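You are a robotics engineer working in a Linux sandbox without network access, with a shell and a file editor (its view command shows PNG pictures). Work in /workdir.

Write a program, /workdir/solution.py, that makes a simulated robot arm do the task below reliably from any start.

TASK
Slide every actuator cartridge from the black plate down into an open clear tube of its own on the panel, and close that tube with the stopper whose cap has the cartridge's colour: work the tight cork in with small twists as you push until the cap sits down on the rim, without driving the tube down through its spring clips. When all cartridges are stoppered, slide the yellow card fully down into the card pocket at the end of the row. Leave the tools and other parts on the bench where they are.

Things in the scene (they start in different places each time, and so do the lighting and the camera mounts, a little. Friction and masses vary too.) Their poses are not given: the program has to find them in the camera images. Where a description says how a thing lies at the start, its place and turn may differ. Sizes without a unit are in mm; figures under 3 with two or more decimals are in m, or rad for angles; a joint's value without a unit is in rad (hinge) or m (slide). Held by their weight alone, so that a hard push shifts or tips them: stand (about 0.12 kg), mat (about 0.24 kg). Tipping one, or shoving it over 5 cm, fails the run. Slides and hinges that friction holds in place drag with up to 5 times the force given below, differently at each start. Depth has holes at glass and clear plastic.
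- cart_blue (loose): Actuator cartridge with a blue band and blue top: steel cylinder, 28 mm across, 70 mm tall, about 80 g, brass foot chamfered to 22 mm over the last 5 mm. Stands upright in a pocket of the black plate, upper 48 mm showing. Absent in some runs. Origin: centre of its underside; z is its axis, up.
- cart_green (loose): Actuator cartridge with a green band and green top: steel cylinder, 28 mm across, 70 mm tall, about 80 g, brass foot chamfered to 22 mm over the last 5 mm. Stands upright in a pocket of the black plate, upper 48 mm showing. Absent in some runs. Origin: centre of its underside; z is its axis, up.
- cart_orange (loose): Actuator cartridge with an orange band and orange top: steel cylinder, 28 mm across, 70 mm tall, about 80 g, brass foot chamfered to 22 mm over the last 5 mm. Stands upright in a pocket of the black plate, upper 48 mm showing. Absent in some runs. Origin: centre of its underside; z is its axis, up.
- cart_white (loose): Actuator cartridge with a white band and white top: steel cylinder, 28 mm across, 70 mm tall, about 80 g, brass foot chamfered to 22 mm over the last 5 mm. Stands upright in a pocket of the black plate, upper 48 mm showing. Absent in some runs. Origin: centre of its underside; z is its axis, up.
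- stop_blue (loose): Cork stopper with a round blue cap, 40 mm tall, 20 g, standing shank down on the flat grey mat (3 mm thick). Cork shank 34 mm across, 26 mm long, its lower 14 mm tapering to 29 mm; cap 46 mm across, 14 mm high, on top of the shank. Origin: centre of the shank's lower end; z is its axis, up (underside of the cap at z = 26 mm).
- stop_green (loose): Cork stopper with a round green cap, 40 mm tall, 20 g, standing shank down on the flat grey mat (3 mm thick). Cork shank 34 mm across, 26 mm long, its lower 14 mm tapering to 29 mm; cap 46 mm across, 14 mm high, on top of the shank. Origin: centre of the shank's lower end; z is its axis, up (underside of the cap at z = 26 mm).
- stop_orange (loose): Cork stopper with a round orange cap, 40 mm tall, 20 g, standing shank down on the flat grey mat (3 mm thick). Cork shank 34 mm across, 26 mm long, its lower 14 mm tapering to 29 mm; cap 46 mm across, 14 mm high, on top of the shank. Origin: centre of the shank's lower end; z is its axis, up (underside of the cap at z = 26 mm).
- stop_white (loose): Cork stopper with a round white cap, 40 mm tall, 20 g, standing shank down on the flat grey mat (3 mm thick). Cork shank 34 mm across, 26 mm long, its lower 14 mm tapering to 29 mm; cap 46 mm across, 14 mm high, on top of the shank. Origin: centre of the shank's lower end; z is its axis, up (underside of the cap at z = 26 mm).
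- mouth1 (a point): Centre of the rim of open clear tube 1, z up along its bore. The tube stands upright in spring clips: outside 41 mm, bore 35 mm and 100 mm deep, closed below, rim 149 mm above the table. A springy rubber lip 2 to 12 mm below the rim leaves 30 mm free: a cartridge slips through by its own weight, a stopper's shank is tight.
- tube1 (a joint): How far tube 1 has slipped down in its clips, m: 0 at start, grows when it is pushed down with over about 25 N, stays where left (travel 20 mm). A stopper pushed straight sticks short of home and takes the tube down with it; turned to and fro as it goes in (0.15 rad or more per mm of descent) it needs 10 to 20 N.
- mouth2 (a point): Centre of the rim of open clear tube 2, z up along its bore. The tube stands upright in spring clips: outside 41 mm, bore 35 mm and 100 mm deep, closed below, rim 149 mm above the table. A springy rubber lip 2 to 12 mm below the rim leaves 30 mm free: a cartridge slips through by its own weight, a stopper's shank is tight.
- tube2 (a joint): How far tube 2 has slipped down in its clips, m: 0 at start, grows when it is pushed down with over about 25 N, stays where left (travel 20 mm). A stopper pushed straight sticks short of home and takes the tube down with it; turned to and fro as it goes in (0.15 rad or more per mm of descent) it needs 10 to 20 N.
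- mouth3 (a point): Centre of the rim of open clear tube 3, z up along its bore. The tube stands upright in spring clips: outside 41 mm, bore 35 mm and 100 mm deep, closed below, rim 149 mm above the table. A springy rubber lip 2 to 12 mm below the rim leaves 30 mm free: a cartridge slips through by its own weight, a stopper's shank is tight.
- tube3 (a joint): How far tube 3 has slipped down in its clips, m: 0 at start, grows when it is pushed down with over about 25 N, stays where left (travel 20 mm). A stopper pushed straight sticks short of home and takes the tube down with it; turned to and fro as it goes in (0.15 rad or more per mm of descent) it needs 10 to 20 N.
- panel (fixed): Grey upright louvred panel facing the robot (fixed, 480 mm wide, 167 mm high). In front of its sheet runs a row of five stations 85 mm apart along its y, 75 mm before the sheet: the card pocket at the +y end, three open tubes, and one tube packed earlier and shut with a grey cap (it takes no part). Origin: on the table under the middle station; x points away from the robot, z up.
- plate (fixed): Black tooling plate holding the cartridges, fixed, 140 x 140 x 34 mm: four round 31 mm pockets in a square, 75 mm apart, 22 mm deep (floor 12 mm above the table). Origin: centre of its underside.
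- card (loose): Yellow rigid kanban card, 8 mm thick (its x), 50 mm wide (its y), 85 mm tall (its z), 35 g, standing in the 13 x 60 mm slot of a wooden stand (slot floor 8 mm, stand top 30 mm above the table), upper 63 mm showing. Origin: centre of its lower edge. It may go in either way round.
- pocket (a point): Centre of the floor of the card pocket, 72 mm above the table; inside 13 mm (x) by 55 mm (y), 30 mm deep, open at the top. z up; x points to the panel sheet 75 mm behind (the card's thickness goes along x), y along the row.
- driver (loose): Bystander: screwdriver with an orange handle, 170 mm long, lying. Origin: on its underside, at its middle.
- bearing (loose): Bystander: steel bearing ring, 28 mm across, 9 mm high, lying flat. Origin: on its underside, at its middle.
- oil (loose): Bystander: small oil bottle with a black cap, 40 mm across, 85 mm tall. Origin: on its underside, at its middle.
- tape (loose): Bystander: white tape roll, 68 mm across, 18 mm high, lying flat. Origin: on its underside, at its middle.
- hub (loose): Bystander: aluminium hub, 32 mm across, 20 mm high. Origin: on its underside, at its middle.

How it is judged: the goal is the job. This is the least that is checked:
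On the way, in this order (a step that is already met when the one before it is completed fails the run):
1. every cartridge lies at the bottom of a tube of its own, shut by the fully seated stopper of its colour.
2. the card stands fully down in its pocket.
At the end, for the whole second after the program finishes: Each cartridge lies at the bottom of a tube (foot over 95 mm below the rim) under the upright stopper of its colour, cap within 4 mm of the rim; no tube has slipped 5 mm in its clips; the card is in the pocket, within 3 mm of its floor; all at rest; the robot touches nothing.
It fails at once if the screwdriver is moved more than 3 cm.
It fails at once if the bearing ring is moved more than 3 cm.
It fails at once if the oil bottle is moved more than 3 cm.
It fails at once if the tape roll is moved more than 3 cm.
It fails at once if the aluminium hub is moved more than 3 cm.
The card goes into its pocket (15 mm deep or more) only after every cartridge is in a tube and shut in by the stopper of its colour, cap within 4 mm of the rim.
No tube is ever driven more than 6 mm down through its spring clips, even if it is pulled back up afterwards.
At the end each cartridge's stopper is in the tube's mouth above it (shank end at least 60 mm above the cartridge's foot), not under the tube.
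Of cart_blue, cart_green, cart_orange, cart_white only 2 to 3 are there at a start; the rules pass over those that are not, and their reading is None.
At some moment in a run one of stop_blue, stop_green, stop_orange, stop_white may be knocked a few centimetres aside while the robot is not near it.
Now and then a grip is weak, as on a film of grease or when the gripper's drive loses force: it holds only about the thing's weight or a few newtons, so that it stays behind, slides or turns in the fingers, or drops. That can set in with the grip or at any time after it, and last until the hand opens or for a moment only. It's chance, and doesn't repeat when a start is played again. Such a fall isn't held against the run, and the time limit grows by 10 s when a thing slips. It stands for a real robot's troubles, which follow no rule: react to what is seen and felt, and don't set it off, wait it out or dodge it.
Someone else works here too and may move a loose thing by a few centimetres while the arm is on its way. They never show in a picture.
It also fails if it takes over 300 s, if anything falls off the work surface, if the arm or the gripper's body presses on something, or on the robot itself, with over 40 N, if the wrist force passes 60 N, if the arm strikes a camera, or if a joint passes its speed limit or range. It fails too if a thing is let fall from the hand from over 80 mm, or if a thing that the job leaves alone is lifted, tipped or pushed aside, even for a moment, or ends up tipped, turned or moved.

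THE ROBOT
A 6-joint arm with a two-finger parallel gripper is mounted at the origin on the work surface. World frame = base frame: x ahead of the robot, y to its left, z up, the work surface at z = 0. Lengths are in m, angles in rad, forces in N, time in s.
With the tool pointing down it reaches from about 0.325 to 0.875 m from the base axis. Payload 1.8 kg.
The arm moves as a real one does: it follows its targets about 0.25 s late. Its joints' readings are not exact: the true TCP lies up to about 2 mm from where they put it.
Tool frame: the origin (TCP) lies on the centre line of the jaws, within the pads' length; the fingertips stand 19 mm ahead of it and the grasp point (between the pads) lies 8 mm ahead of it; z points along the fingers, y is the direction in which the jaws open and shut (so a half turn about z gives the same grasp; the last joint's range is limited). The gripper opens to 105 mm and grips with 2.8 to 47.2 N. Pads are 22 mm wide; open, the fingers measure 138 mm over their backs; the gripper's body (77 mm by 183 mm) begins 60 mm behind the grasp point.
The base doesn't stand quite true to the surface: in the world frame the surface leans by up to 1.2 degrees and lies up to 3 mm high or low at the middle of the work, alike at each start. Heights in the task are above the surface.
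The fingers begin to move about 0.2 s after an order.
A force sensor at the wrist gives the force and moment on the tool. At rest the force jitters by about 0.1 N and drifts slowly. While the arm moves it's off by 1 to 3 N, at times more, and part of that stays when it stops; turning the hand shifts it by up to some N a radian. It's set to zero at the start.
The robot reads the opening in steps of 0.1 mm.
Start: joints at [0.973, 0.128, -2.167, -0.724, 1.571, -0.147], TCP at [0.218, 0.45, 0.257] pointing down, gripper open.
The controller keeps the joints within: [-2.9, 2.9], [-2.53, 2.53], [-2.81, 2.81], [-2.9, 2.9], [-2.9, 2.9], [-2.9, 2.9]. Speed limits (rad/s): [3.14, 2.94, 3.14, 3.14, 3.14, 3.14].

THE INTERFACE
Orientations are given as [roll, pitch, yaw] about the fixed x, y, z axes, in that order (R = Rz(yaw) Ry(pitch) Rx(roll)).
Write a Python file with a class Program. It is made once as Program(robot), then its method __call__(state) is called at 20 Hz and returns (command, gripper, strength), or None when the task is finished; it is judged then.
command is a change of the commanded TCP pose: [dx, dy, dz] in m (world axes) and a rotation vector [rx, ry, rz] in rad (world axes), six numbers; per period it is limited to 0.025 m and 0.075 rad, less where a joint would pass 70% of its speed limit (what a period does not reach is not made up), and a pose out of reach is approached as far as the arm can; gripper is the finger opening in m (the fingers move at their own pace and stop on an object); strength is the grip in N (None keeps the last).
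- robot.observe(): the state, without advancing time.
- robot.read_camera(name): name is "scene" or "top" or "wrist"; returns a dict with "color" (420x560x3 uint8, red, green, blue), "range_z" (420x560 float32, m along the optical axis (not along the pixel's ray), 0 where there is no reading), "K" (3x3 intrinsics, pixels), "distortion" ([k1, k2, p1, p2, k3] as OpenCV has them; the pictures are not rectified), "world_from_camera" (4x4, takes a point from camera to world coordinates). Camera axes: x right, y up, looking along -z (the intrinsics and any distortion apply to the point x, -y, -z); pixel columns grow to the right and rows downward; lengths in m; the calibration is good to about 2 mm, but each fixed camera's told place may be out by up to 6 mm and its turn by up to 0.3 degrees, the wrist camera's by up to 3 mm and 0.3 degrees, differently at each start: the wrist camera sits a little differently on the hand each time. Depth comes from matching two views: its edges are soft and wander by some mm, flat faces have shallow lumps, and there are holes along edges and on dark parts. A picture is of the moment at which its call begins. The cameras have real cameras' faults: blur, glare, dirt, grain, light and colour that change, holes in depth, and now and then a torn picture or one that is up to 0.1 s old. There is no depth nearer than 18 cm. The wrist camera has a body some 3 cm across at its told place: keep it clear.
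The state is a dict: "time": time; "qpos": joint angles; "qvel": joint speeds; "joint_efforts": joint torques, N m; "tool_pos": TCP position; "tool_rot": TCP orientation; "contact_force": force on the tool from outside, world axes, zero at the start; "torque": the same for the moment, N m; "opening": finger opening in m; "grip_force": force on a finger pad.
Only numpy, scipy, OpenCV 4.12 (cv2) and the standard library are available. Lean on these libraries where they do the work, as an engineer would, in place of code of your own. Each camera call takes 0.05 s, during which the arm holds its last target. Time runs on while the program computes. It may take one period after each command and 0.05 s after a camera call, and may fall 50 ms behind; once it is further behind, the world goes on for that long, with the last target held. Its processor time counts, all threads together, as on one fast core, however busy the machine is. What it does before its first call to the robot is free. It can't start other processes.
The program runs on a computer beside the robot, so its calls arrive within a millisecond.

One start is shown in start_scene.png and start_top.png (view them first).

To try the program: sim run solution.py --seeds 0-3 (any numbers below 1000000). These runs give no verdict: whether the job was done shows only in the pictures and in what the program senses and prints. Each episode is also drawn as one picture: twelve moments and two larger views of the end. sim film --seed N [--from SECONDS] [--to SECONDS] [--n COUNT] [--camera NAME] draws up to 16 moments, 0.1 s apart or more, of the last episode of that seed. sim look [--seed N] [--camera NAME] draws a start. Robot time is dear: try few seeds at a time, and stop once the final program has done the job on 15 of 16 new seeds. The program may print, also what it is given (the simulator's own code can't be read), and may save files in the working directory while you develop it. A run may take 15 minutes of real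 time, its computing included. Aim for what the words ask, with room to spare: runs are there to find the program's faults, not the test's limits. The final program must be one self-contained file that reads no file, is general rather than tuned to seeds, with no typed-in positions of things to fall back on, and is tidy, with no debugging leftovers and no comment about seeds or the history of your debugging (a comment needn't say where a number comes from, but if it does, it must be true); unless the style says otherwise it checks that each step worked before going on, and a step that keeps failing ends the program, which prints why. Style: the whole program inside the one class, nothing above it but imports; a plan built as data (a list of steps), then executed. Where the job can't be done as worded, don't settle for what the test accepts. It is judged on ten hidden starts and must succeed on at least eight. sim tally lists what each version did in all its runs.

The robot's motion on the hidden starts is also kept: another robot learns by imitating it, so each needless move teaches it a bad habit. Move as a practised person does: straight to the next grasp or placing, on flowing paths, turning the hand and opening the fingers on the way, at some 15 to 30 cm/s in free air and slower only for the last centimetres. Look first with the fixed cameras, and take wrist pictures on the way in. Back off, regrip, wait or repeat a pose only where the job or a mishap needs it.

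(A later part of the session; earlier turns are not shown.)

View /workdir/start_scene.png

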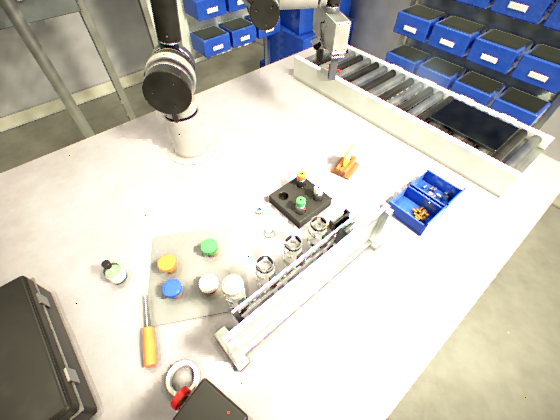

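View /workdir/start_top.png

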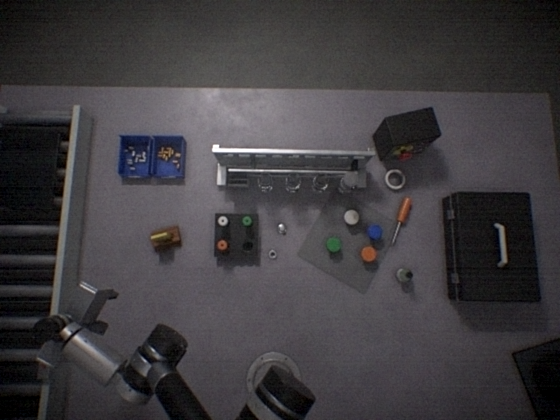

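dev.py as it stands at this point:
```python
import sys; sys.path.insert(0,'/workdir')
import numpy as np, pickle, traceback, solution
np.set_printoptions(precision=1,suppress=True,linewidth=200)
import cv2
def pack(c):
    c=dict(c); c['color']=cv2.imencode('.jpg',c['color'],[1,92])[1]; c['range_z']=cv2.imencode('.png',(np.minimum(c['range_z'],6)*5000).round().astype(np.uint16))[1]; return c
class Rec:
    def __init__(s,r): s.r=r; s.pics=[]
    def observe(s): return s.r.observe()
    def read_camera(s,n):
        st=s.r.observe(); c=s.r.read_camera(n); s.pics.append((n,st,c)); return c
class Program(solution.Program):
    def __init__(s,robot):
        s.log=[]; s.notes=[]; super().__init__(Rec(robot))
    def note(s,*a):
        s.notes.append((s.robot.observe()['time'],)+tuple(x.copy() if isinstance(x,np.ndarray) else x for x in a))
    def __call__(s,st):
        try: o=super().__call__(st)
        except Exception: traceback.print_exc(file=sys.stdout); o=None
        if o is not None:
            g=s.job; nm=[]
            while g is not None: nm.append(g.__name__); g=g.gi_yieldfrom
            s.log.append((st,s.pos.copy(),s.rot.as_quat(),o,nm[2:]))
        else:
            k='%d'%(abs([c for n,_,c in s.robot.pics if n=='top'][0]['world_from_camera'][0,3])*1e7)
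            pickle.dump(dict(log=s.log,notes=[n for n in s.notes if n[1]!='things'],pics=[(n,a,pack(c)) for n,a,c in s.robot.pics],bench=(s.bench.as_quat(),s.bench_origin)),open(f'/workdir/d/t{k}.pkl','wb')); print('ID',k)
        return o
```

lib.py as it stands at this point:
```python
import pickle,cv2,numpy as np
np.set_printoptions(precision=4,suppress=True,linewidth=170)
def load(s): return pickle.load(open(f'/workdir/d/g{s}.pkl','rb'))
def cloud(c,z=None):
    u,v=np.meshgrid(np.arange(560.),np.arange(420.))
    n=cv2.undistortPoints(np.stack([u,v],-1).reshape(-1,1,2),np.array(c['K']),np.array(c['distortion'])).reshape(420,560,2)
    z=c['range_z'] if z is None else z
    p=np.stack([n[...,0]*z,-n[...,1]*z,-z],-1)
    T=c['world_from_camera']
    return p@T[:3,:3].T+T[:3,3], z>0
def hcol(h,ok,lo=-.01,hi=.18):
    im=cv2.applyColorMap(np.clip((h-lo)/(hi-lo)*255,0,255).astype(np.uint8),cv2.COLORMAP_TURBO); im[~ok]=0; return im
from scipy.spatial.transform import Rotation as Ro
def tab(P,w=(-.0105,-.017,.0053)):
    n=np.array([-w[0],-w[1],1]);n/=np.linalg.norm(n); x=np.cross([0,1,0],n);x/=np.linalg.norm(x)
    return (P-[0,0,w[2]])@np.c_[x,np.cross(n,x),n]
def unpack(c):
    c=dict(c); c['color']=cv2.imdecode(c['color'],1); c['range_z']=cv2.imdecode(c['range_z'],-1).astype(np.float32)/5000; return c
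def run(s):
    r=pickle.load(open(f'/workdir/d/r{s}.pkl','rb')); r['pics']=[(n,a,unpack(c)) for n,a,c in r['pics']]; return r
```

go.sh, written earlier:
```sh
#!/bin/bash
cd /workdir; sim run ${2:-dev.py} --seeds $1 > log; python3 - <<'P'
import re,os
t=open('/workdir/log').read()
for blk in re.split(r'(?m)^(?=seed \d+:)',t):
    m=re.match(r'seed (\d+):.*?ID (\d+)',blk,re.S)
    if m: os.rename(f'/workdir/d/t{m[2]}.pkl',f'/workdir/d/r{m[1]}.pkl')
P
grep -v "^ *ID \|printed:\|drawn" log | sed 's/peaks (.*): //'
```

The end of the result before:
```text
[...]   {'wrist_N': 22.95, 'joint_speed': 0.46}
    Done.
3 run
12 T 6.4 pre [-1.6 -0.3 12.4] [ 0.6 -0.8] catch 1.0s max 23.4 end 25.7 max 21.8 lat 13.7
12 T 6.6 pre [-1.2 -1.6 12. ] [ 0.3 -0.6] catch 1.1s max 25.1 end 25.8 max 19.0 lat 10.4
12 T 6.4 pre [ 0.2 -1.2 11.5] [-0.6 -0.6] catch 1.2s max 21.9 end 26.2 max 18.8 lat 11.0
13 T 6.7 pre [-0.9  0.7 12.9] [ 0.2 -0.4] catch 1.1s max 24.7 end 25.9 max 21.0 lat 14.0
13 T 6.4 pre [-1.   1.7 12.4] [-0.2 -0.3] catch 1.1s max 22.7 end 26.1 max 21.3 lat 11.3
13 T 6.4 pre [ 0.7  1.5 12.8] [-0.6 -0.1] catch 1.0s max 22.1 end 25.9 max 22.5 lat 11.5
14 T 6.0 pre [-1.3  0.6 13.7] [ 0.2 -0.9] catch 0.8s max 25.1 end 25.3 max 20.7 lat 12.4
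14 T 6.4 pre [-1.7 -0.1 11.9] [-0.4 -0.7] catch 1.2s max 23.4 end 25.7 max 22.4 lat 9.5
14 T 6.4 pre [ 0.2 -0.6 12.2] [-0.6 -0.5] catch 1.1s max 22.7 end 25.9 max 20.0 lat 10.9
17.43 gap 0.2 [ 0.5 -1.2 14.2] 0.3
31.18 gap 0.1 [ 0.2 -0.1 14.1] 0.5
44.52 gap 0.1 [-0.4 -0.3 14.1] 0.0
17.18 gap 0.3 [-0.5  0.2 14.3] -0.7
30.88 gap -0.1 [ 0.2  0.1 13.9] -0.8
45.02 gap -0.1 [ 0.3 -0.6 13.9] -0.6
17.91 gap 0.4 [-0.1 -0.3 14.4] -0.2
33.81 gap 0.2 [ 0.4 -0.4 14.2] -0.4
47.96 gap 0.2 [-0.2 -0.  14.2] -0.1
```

```bash
cd /workdir; sed -i 's/BEND, SLACK, GIVE = .*/BEND, SLACK, GIVE = 0.00024, 1.0, 0.0009/' solution.py; cat > t4.py <<'E'
import sys; sys.path.insert(0,'/workdir')
import dev, numpy as np
class Program(dev.Program):
    ATTEMPTS=1
    def make_plan(s):
        free=[k for k in s.TUBES if k not in s.corked]; s.rng=np.random.default_rng(int(abs(s.row_origin[0])*1e6))
        return [(s.test,t,free[1]) for t in [s.cartridges[0],*list(s.stoppers.values())[:2]]]+[(s.test,s.card,2)]
    def test(s,t,k):
        yield from s.pick(t); t0=s.state['time']+s.rng.uniform(.4,1.2)
        try:
            for o in s.carry(t,k):
                if s.state['time']>t0: s.gape=t.width+.003
                yield o
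                if s.state['opening']>t.width+.002: break
        except s.Mishap as e: print(e)
        print(t.name,'dropped at',t.top*1000); s.held=None; s.gape=.066
        g=np.r_[t.top[:2]-[.03,0],.28]
        yield from s.glide(lambda:[(g,.25,0)],lambda:s.rot,patience=1.2)
        for n in('top','scene','wrist'): s.look(n)
E
./go.sh 18-21 t4.py; python3 - <<'E'
from lib import *
rows=[]
for s in range(18,22):
    r=run(s); P=r['pics']; idx=[i for i in range(6,len(P)) if P[i][0]=='scene']
    ims=[P[i+1][2]['color'][...,::-1] for i in idx]+[P[idx[-1]][2]['color'][...,::-1]] if idx else []
    ims+=[np.zeros((420,560,3),np.uint8)]*(5-len(ims)); rows.append(cv2.resize(np.hstack(ims),None,fx=.7,fy=.7))
cv2.imwrite('v.png',np.vstack(rows))
E
```

View /workdir/v.png

```text
seed 18: ran (32.09 s, 0.29 s of it while the program computed)
  {'wrist_N': 7.06, 'joint_speed': 0.36}; upsets: ['stop_green knocked at 8.6 s']
    blue cartridge dropped at [505.1  79.5 219.9]
    orange stopper dropped at [ 523.2 -212.6  198.9]
    green stopper dropped at [ 573.1 -175.   216.6]
    yellow card dropped at [529.1 289.3 270.3]
    Done.
seed 19: ran (31.12 s, 0.27 s of it while the program computed)
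  {'wrist_N': 5.36, 'joint_speed': 0.39}; upsets: ['stop_white knocked at 13.7 s']
    white cartridge dropped at [ 480.3 -301.   184.6]
    orange stopper dropped at [613.2   3.6 229.2]
    blue stopper dropped at [610.1  36.1 184.1]
    yellow card dropped at [441.  400.3 217.5]
    Done.
seed 20: ran (32.27 s, 0.27 s of it while the program computed)
  {'wrist_N': 6.88, 'joint_speed': 0.4}
    green cartridge dropped at [ 521.  -245.2  195.9]
    green stopper dropped at [450.2 254.5 184.1]
    white stopper dropped at [525.7 138.8 195.6]
    yellow card dropped at [481.5 484.9 168. ]
    Done.
seed 21: ran (31.87 s, 0.28 s of it while the program computed)
  {'wrist_N': 7.01, 'joint_speed': 0.51}
    white cartridge dropped at [ 533.6 -104.5  195.2]
    white stopper dropped at [368.5 320.3 147.1]
    orange stopper dropped at [446.4 113.3 175.8]
    yellow card dropped at [447.1 391.3 281.3]
    Done.
4 run
```

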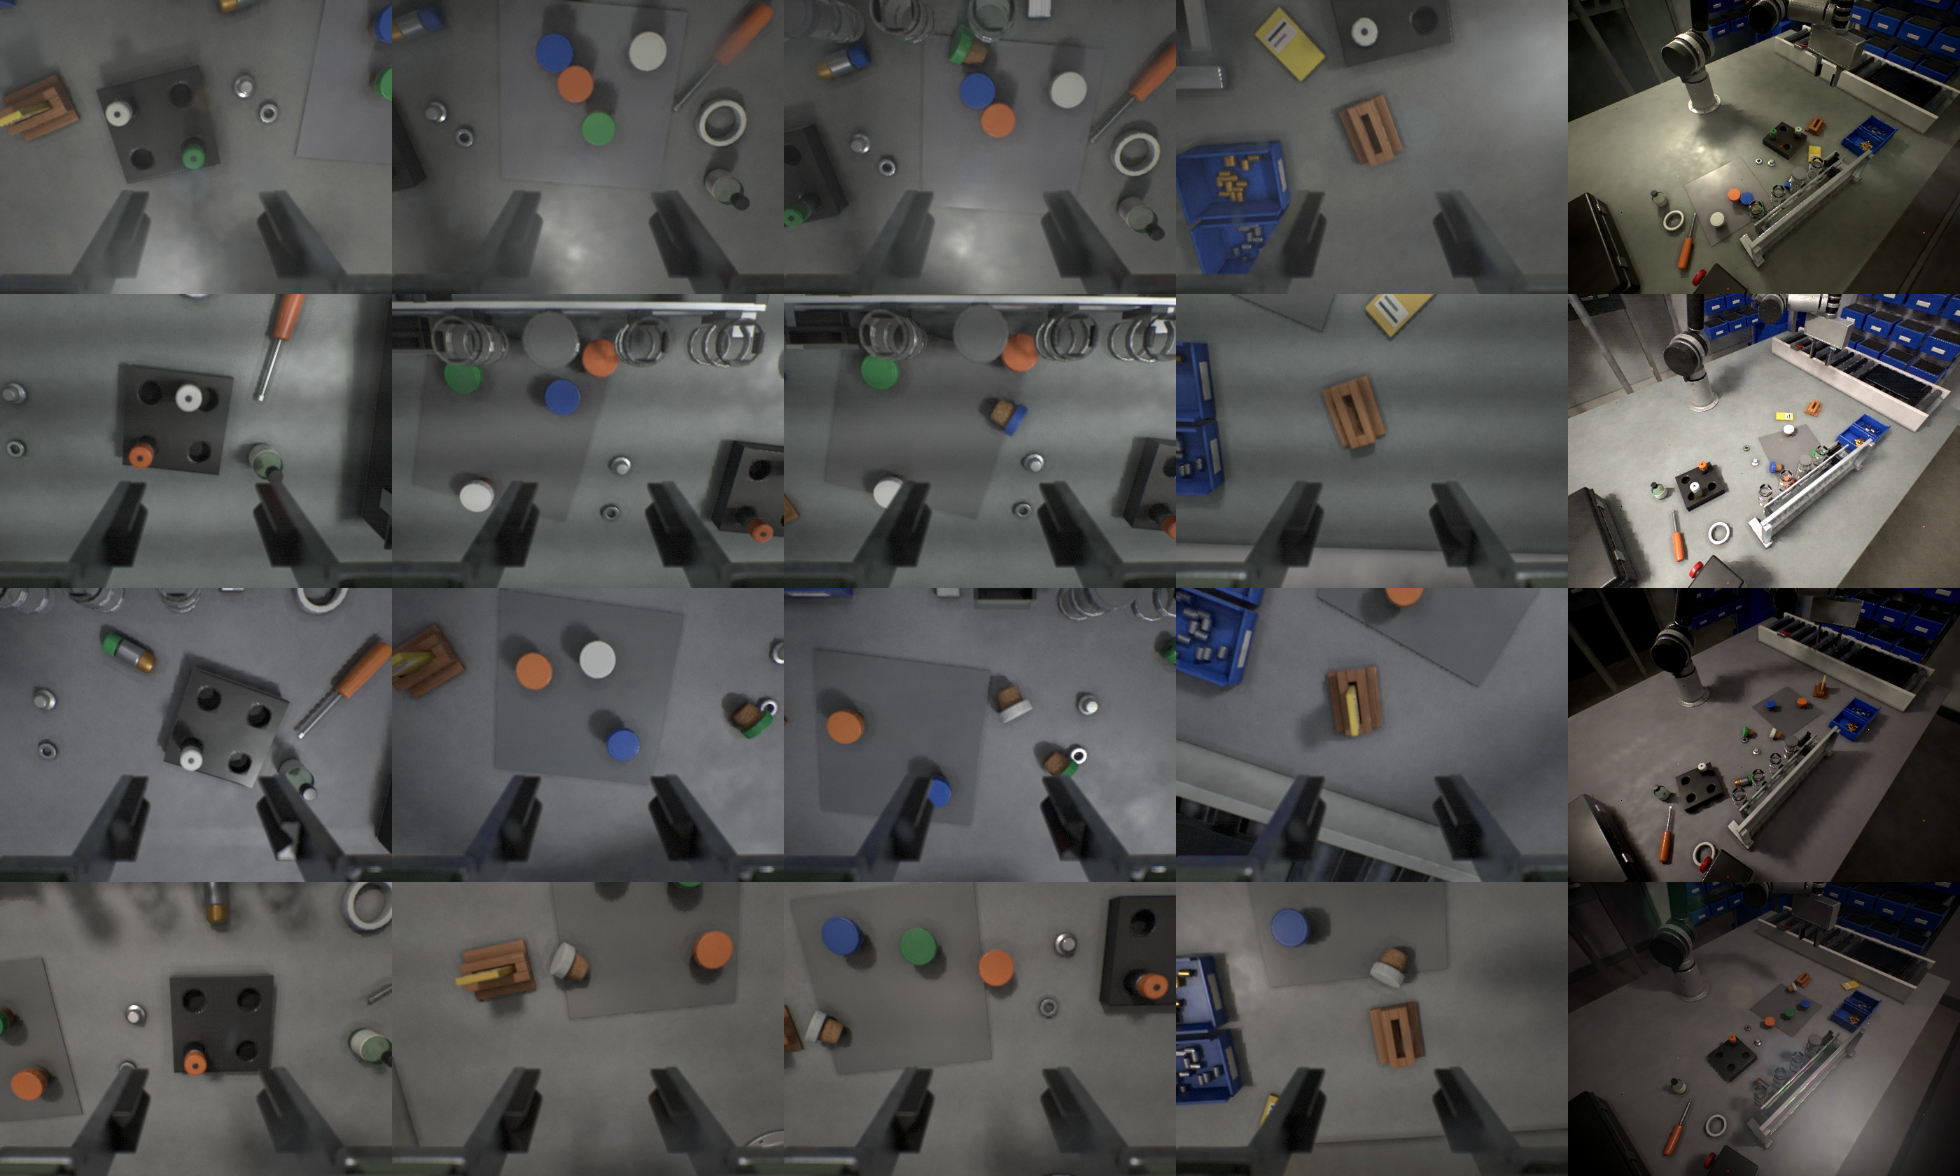

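```bash
cd /workdir; cp solution.py d/v_before_recovery.py; sed -n 1,470p solution.py
```

```text
import itertools
from collections import deque
from types import SimpleNamespace

import cv2
import numpy as np
from scipy.optimize import least_squares, linear_sum_assignment
from scipy.spatial.transform import Rotation


class Program:
    """Loads each cartridge into a tube, corks the tube, then files the card.

    Poses are kept in the bench frame: the world frame levelled to the work surface.
    A loose thing is described by the centre of its top face and its axis.
    Actions are generators that yield once per control period.
    """

    class Mishap(Exception):
        """A step went wrong."""

    UP = np.array([0.0, 0.0, 1.0])

    # Per kind of thing: size, top height at the start, depth of the grasp point
    # under the top, gripped width, finger opening and grip force.
    KINDS = {
        "cartridge": dict(radius=0.014, length=0.070, rest=0.082, bite=0.006, width=0.028, gape=0.056, force=35.0),
        "stopper": dict(radius=0.023, length=0.040, rest=0.043, bite=0.005, width=0.046, gape=0.066, force=47.0),
        "card": dict(radius=0.025, length=0.085, rest=0.093, bite=0.010, width=0.008, gape=0.044, force=30.0),
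    }
    # Directions in white-balanced log-chroma space.
    HUES = {"blue": (-0.57, -0.22, 0.79), "green": (-0.58, 0.79, -0.21), "orange": (0.76, -0.11, -0.65)}
    YELLOW = (0.44, 0.38, -0.82)
    COLOURS = ("blue", "green", "orange", "white")

    # The panel. Stations are numbered along its y: tubes -2 to 1, then the pocket.
    PITCH, TUBES, POCKET = 0.085, (-2, -1, 0, 1), 2
    RIM, TUBE_RADIUS, CAP_HEIGHT, SHANK = 0.149, 0.0205, 0.014, 0.026
    POCKET_FLOOR, POCKET_DEPTH = 0.072, 0.030

    # The hand, measured from the TCP.
    GRASP_POINT, FINGERTIP, PAD_HALF, FINGER_THICKNESS = 0.008, 0.019, 0.011, 0.0163

    PERIOD, CRUISE, ACCEL, SPIN = 0.05, 0.25, 0.7, 1.1
    PUSH_LIMIT, SEAT_PUSH = 21.0, 17.0
    BEND, SLACK, GIVE = 0.00024, 1.0, 0.0009
    ATTEMPTS = 4

    def __init__(self, robot):
        self.robot = robot
        self.state = robot.observe()
        self.rays = {}
        self.forces = deque(maxlen=4)
        self.held = None
        self.skew = np.zeros(3)
        self.job = self.run()
        self.dt = self.PERIOD

    def __call__(self, state):
        self.dt = float(np.clip(state["time"] - self.state["time"], self.PERIOD, 2 * self.PERIOD))
        self.state = state
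        self.forces.append(state["contact_force"])
        return next(self.job, None)

    # ------------------------------------------------------------------ the plan

    def run(self):
        try:
            self.survey()
            for step in self.make_plan():
                yield from self.execute(*step)
            yield from self.pause(0.4)
            print("Done.")
        except self.Mishap as why:
            print(f"Stopped: {why}")

    def make_plan(self):
        """A list of (action, thing, station), with the order and tubes that need the least travel."""
        def travel(plan):
            stops = [self.tcp()[0]]
            for _, thing, station in plan:
                stops += [thing.top, self.station(station)]
            return np.linalg.norm(np.diff(stops, axis=0)[:, :2], axis=1).sum()

        plans = []
        free = [k for k in self.TUBES if k not in self.corked]
        for order in itertools.permutations(self.cartridges):
            for tubes in itertools.permutations(free, len(order)):
                plan = []
                for cartridge, tube in zip(order, tubes):
                    plan.append((self.load_cartridge, cartridge, tube))
                    plan.append((self.cork_tube, self.stoppers[cartridge.colour], tube))
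                plans.append(plan + [(self.file_card, self.card, self.POCKET)])
        return min(plans, key=travel)

    def execute(self, action, thing, station):
        for attempt in range(1, self.ATTEMPTS + 1):
            try:
                yield from action(thing, station)
                return
            except self.Mishap as why:
                print(f"{self.state['time']:.1f} s, {thing.name}, try {attempt}: {why}")
                if attempt == self.ATTEMPTS:
                    raise self.Mishap(f"the {thing.name} failed {attempt} times, last: {why}")
                if self.held is None:
                    yield from self.find_again(thing)

    def load_cartridge(self, thing, station):
        yield from self.pick(thing)
        yield from self.carry(thing, station)
        tool_z = self.rot.apply([0, 0, 1])
        overhang = (self.FINGERTIP - self.GRASP_POINT) * -tool_z[2] + self.PAD_HALF * np.hypot(*tool_z[:2])
        yield from self.slide_in(thing, station, thing.length - thing.bite - overhang - 0.004)
        yield from self.release(thing, 0.048)
        yield from self.withdraw(thing, station, self.inspect_cartridge)
        self.loose.remove(thing)

    def cork_tube(self, thing, station):
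        yield from self.pick(thing)
        if not self.is_in(thing, station):
            yield from self.carry(thing, station)
        yield from self.twist_in(thing, station)
        yield from self.release(thing, thing.gape)
        yield from self.withdraw(thing, station, self.inspect_seat)
        self.corked.add(station)
        self.loose.remove(thing)

    def file_card(self, thing, station):
        yield from self.pick(thing)
        yield from self.carry(thing, station)
        yield from self.slide_in(thing, station, self.POCKET_DEPTH, floor=True)
        yield from self.release(thing, thing.gape)
        yield from self.withdraw(thing, station, self.inspect_seat)

    def inspect_cartridge(self, view, thing, station):
        """What is wrong with the loaded cartridge, or None."""
        self.sight_row(view)
        heights = view.points[np.linalg.norm(view.points[:, :2] - self.station(station)[:2], axis=1) < thing.radius, 2]
        self.note('cart', int(np.sum(np.abs(heights - 0.119) < 0.006)), int(np.sum(heights > self.station(station)[2] + 0.003)))
        if np.sum(heights > self.station(station)[2] + 0.003) > 200:
            return "it sticks in the mouth of the tube"
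        return None

    def inspect_seat(self, view, thing, station):
        """What is wrong with the seating of a stopper or the card, or None."""
        seen = self.sight(view, thing, reach=0.02, band=0.012)
        if not seen:
            return "it is not seen in its place"
        thing.top = seen[0].top
        proud = self.CAP_HEIGHT if thing.kind == "stopper" else thing.length - self.POCKET_DEPTH
        gap = thing.top[2] - proud - self.station(station)[2]
        self.note('gap', gap, thing.top - self.station(station), view.level)
        if gap > (0.002 if thing.kind == "stopper" else 0.004):
            return f"it stands {gap * 1000:.1f} mm too high"
        return None

    def note(self, *a):
        pass

    # ------------------------------------------------------------------ handling

    def pick(self, thing):
        """Goes to the thing, homing in with the wrist camera, and grips it."""
        if self.held is thing:
            return
        self.gape, self.strength = thing.gape, thing.force
        surveyed = thing.top.copy()
        grip = SimpleNamespace(rot=self.choose_grasp(thing), planned_at=thing.top.copy(), fixes=[], sure=False)

        def goal(back=0.0):
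            return thing.top - thing.bite * thing.axis - grip.rot.apply([0, 0, self.GRASP_POINT + back])

        def off_axis():
            return grip.rot.inv().apply(goal() - self.tcp()[0])

        def home_in():
            offset = off_axis()
            if np.hypot(*offset[:2]) < 0.035 and 0.058 < offset[2] < 0.17 and not grip.sure:
                view = self.look("wrist")
                grip.fixes += self.sight(view, thing)[:1] if view else []
                if len(grip.fixes) > 1 and np.linalg.norm(grip.fixes[-1].top - grip.fixes[-2].top) < 0.002:
                    thing.top = (grip.fixes[-1].top + grip.fixes[-2].top) / 2
                    thing.heading = grip.fixes[-1].heading
                    grip.sure = off_axis()[2] < 0.115
                    if thing.kind == "card" or np.linalg.norm(thing.top - grip.planned_at) > 0.012:
                        grip.rot, grip.planned_at = self.choose_grasp(thing), thing.top.copy()
            return grip.sure and np.hypot(*off_axis()[:2]) < 0.012 and (grip.rot * self.tcp()[1].inv()).magnitude() < 0.1

        hover = min(0.15, max(0.08, self.pos[2] - goal()[2]))
        found = yield from self.glide(lambda: [(goal(hover), self.CRUISE, 0.045), (goal(0.066), 0.17, 0.0)],
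                                      lambda: grip.rot, until=home_in, patience=1.2)
        self.note('fix', thing.name, [f.top for f in grip.fixes])
        if not found:
            raise self.Mishap("it is not where it was seen")
        if not self.skew.any() and np.linalg.norm(thing.top - surveyed) < 0.02:
            self.remove_skew(thing, surveyed)

        def arrived():
            if self.load()[2] > 9.0:
                raise self.Mishap("a finger landed on something")
            return off_axis()[2] < 0.006

        self.tare()
        yield from self.glide(lambda: [(goal(0.022), 0.15, 0.005), (goal(), 0.08, 0.0)], lambda: grip.rot,
                              until=arrived, patience=1.0)
        self.gape = 0.0
        openings = deque([1.0] * 3, maxlen=3)
        while self.state["opening"] > thing.gape - 0.004 or np.ptp(openings) > 0.0003:
            yield self.advance(np.zeros(3))
            openings.append(self.state["opening"])
        if abs(self.state["opening"] - thing.width) > 0.004:
            raise self.Mishap(f"the fingers closed to {self.state['opening'] * 1000:.0f} mm")

        # The jaws centre and square the thing in their own direction.
        pos, rot = self.tcp()
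        self.held = thing
        self.top_in_hand = rot.inv().apply(thing.top - pos) * [1, 0, 1]
        self.axis_in_hand = self.unit(rot.inv().apply(thing.axis) * [1, 0, 1])
        self.note('held', self.top_in_hand, rot.inv().apply(thing.top - pos), grip.rot.as_euler('xyz'))

    def choose_grasp(self, thing):
        """The least turned and leaned attitude in which the hand comes in clear of everything else."""
        obstacles = self.obstacles(thing)
        grasp = thing.top - thing.bite * thing.axis
        obstacles = obstacles[np.linalg.norm(obstacles[:, :2] - grasp[:2], axis=1) < 0.2]
        if thing.kind == "card":
            yaw_now = self.rot.as_euler("xyz")[2]
            options = [(abs(yaw - yaw_now) / 4 + abs(lean) * 3, yaw, lean)
                       for yaw in (thing.heading + np.pi / 2, thing.heading - np.pi / 2) for lean in (0, 0.25, -0.25)]
        else:
            options = [(abs(turn) + lean * 5, self.row_heading + turn, lean)
                       for turn in np.arange(-6, 7) * 0.25 for lean in (0, 0.2, 0.35, 0.5)]
        # Boxes (x, y, front z) round the fingers, the gripper's body and the camera.
        finger_y = (thing.gape + self.FINGER_THICKNESS) / 2
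        boxes = [((0, side * finger_y), (self.PAD_HALF, self.FINGER_THICKNESS / 2), self.FINGERTIP) for side in (-1, 1)]
        boxes += [((0, 0), (0.039, 0.092), self.GRASP_POINT - 0.060),
                  (self.camera_mount[:2], (0.017, 0.017), self.camera_mount[2] + 0.017)]
        best = (-np.inf, None)
        for _, yaw, lean in sorted(options):
            rot = Rotation.from_euler("xyz", [np.pi, -lean, yaw])
            local = rot.inv().apply(obstacles[:, :3] - grasp) + [0, 0, self.GRASP_POINT]
            room = 1.0
            for centre, half, front in boxes:
                outside = np.maximum(np.c_[np.abs(local[:, :2] - centre) - half, local[:, 2] - front], 0)
                room = min(room, np.min(np.linalg.norm(outside, axis=1) - obstacles[:, 3], initial=1.0))
            if room > 0.009:
                return rot
            best = max(best, (room, rot), key=lambda option: option[0])
        return best[1]

    def obstacles(self, target):
        """Spheres (x, y, z, radius) on whatever stands on the bench, except the target."""
        angles = np.linspace(0, 2 * np.pi, 20, endpoint=False)
        ring = np.c_[np.cos(angles), np.sin(angles), 0 * angles]
        points = []
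        for k in self.TUBES:
            if np.linalg.norm(self.station(k)[:2] - target.top[:2]) > self.TUBE_RADIUS:
                height = self.RIM + self.CAP_HEIGHT * (k in self.corked)
                points += [ring * 0.025 + [*self.station(k)[:2], z] for z in np.linspace(0.05, height, 8)]
        for thing in self.loose:
            if thing is not target:
                points += [ring * thing.radius + thing.top - thing.axis * down for down in (0, 0.012)]
        points = np.vstack(points)
        return np.vstack([np.c_[points, np.zeros(len(points))], self.clutter])

    def carry(self, thing, station):
        """Lifts the held thing and brings its foot to just above the station.

        On the way the wrist camera checks how the thing hangs and sights the row.
        """
        start, pictures = self.pos.copy(), []

        def foot_offset():
            return self.placing_attitude(thing).apply(self.top_in_hand) - thing.length * self.UP

        def route():
            offset = foot_offset()
            goal = self.station(station) - offset
            height = self.RIM + 0.040 - offset[2]
            above = np.r_[goal[:2], height]
            legs = [(start + 0.024 * self.UP, 0.13, 0.004)]
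            if thing.kind == "card" or start[2] > 0.14:
                legs.append((np.r_[start[:2], height], self.CRUISE, 0.06))
            else:
                # Clear the bench things first, then reach full height short of the tubes.
                before = -self.to_row(start)[0]
                if before > 0.075:
                    gate = above + (start - above) * 0.075 / before
                else:
                    gate = start + self.from_row([before - 0.075, 0]) - self.row_origin
                legs += [(np.r_[start[:2], 0.112 - offset[2]], self.CRUISE, 0.04), (np.r_[gate[:2], height], self.CRUISE, 0.035)]
            if not self.row_marks:
                return legs + [(above, self.CRUISE, 0.0)]
            return legs + [(above, self.CRUISE, 0.022), (goal + 0.016 * self.UP, 0.12, 0.002), (goal + 0.002 * self.UP, 0.05, 0.0)]

        def watch():
            self.check_grip()
            offset = self.station(station) - thing.top + thing.length * self.UP
            if thing.kind != "stopper" and np.hypot(*offset[:2]) < 0.07 and offset[2] < -0.02 and len(pictures) < 3:
                view = self.look("wrist")
                self.sight_hold(view, thing)
                if view and (thing.kind == "card" or self.sight_row(view) or len(self.row_marks) > 5):
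                    pictures.append(view)
            return np.linalg.norm(self.station(station) - foot_offset() - self.pos) < 0.005 and np.hypot(*offset[:2]) < 0.006

        yield from self.glide(route, lambda: self.placing_attitude(thing), until=watch, patience=1.0, straight_legs=2)
        if not self.row_marks:
            raise self.Mishap("the wrist camera does not see the tubes")

    def placing_attitude(self, thing):
        """The attitude nearest the present one that holds the thing upright and suits the row."""
        axis = self.rot.apply(self.axis_in_hand)
        upright = Rotation.align_vectors([self.UP], [axis])[0] * self.rot
        jaw = upright.apply([0, 1, 0])
        turn = self.wrap(np.arctan2(jaw[0], -jaw[1]) - self.row_heading)
        wanted = np.copysign(np.pi / 2, turn) if thing.kind == "card" else np.clip(turn, -0.5, 0.5)
        return Rotation.from_rotvec(self.UP * (wanted - turn)) * upright

    def slide_in(self, thing, station, depth, floor=False):
        """Lowers the held thing into the station, to the depth or until it meets the floor.

        If its foot lands on the rim, it is lifted clear, looked at and tried a little to one side.
        """
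        nudge = np.zeros(3)
        nudges = iter(0.002 * np.array([(0, 0, 0), (1, 0, 0), (-1, 0, 0), (0, 1, 0), (0, -1, 0), (2, 0, 0), (-2, 0, 0)]))
        self.tare()
        deadline = self.state["time"] + 25.0
        while self.state["time"] < deadline:
            self.check_grip()
            load, miss = self.load(), self.station(station) + nudge - thing.top + thing.length * self.UP
            sunk, lag = miss[2], self.tcp()[0][2] - self.pos[2]
            stopped = load[2] > (3.0 if floor and sunk > depth - 0.004 else 7.0)
            if stopped and sunk > depth * 0.55 or sunk > depth + (0.008 if floor else -0.003):
                self.note('slid', sunk, load, miss)
                self.pos[2] += max(lag - 0.001, 0) if stopped else 0
                return
            if stopped:
                self.note('jam', sunk, load, miss)
                nudge = next(nudges, None)
                if nudge is None:
                    break
                self.pos[2] += lag
                clear = self.pos + (max(sunk, 0) + 0.008) * self.UP
                yield from self.glide(lambda: [(clear, 0.06, 0.0)], lambda: self.rot, patience=0.3)
                self.sight_hold(self.look("wrist"), thing)
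                rot = self.placing_attitude(thing)
                clear = self.station(station) + nudge + (thing.length + 0.006) * self.UP - rot.apply(self.top_in_hand)
                yield from self.glide(lambda: [(clear, 0.06, 0.0)], lambda: rot, patience=0.3)
                continue
            ahead = sunk + lag
            speed = 0.025 if sunk < 0.002 or floor and ahead > depth - 0.006 else 0.08
            if sunk < 0 and ahead > -0.001 and np.hypot(*miss[:2]) > 0.002:
                speed = 0.005
            if not floor:
                speed = min(speed, max(depth + 0.001 - ahead, 0) / self.dt)
            yield self.advance(np.r_[self.centring(miss, load), -speed])
        raise self.Mishap("it will not slide in")

    def twist_in(self, thing, station):
        """Works the held stopper home, turning it to and fro under a limited push."""
        base, upright = self.rot, self.placing_attitude(thing)
        # A leaning hand must swing its wrist round the tube, which the arm follows well only slowly.
        pace = 1.0 if self.lean(upright) < 0.1 else 0.55
        swing, rate, speed = 0.42 * np.sqrt(pace), 1.4 * pace, 0.005 * pace
        righting = (upright * base.inv()).as_rotvec()
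        top, mouth = self.pos + base.apply(self.top_in_hand), self.station(station)
        outward = self.unit(mouth * [1, 1, 0])
        angle, sense, push, started = 0.0, 1.0, 0.0, self.state["time"]
        history = deque(maxlen=round(0.5 / self.PERIOD))
        self.tare()
        while self.state["time"] < started + 14.0 / pace:
            self.check_grip()
            load, sunk = self.load(), mouth[2] - thing.top[2] + thing.length
            self.note('tw', sunk, load, thing.top - mouth)
            history.append((sunk, load[2], self.state["grip_force"]))
            depths, pushes, grips = np.transpose(history)
            nearly_home = sunk > self.SHANK - 0.0025
            if len(history) == history.maxlen:
                seated = nearly_home and depths[-1] - depths[0] < 0.0005 and pushes.mean() > self.SEAT_PUSH - 3
                too_weak = grips.max() < 10.0 and sunk > 0.005
                if seated or too_weak or sunk > self.SHANK + 0.002:
                    break
            free = sunk < 0.002 and load[2] < 3.0
            spare = (self.SEAT_PUSH if nearly_home and depths[-1] - depths[0] > 0.0005 else self.PUSH_LIMIT) - load[2]
            down = 0.015 if free else min(spare * (0.0008 if spare > 0 else 0.002), speed)
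            top += np.r_[self.centring((mouth - thing.top) * (sunk < 0.008), load), -down] * self.PERIOD
            if sunk > -0.003 or not free:
                sense = -np.sign(angle) if abs(angle) > swing - 0.02 else sense
                angle += sense * rate * self.PERIOD
            righted = Rotation.from_rotvec(righting * min(self.state["time"] - started, 1.0)) * base
            self.rot = Rotation.from_rotvec(self.UP * angle) * righted
            # The arm bends outwards as it pushes down; aim inwards by as much.
            push += 0.3 * (max(load[2], 0) - push)
            self.pos = top - self.rot.apply(self.top_in_hand) - outward * push * self.BEND
            yield self.advance(np.zeros(3))
        pos, self.rot = self.tcp()
        self.pos[2] = pos[2] - 0.002

    def centring(self, miss, load):
        """The sideways velocity: towards the aim while free, and with the load once in contact."""
        size = np.hypot(*load[:2])
        if size < self.SLACK:
            return np.clip(1.2 * miss[:2], -0.003, 0.003)
        return load[:2] / size * min((size - self.SLACK) * self.GIVE, 0.006)

    def release(self, thing, gape):
        self.held, self.gape = None, gape
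        thing.axis = self.UP
        yield self.advance(np.zeros(3))
        self.recheck([other for other in self.loose if other is not thing])
        while self.state["opening"] < thing.width + 0.003:
            yield self.advance(np.zeros(3))

    def withdraw(self, thing, station, inspect):
        """Rises from the released thing and inspects it with the wrist camera on the way up."""
        height = thing.top[2] + (0.045 if thing.kind == "cartridge" else 0.062)
        goal, faults = np.r_[self.pos[:2], height + 0.05], ["no picture of it could be had"]

        def passed():
            view = self.look("wrist") if self.tcp()[0][2] > height else None
            if view:
                faults.append(inspect(view, thing, station))
            return faults[-1] is None

        if not (yield from self.glide(lambda: [(goal, 0.16, 0.0)], lambda: self.rot, until=passed, patience=0.6)):
            raise self.Mishap(faults[-1])

    def check_grip(self):
        """Keeps the held thing's pose up to date, and notices when it has left the fingers."""
        thing = self.held
        if self.state["opening"] < thing.width - 0.004:
            self.held = None
            raise self.Mishap("it slipped out of the fingers")
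        pos, rot = self.tcp()
        thing.top = pos + rot.apply(self.top_in_hand)

    def find_again(self, thing):
        """After a mishap: opens the hand, backs off and looks where the thing is now."""
        self.gape = thing.gape
        self.pos, self.vel = self.tcp()[0], np.zeros(3)
        yield from self.pause(0.3)
        goal = np.r_[self.pos[:2], max(self.pos[2], 0.25)]
        yield from self.glide(lambda: [(goal, 0.2, 0.0)], lambda: self.rot)
        yield from self.pause(0.4)
        view = self.look("wrist")
        self.look("top"); self.look("scene")
        for top in (thing.top[2], thing.rest, self.RIM + 0.025):
            thing.top[2] = top
            seen = self.sight(view, thing, reach=0.15, band=0.014) if view else []
            if seen:
                thing.top = seen[0].top
                return
        raise self.Mishap(f"the {thing.name} cannot be found")

    # -------------------------------------------------------------------- motion

    def glide(self, route, attitude, until=None, patience=0.0, straight_legs=0):
        """Follows route() = [(point, speed, corner radius), ...] while turning to attitude().

        The turn starts after the straight legs and ends before the last leg. Returns True
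        as soon as until() holds, or False `patience` seconds after the route's end.
        """
        leg, waited = 0, 0.0
        while True:
            if until and until():
                return True
            legs = route()
            leg = min(leg, len(legs) - 1)
            while leg < len(legs) - 1 and np.linalg.norm(legs[leg][0] - self.pos) < max(legs[leg][2], 0.6 * self.dt * np.linalg.norm(self.vel)):
                leg += 1
```

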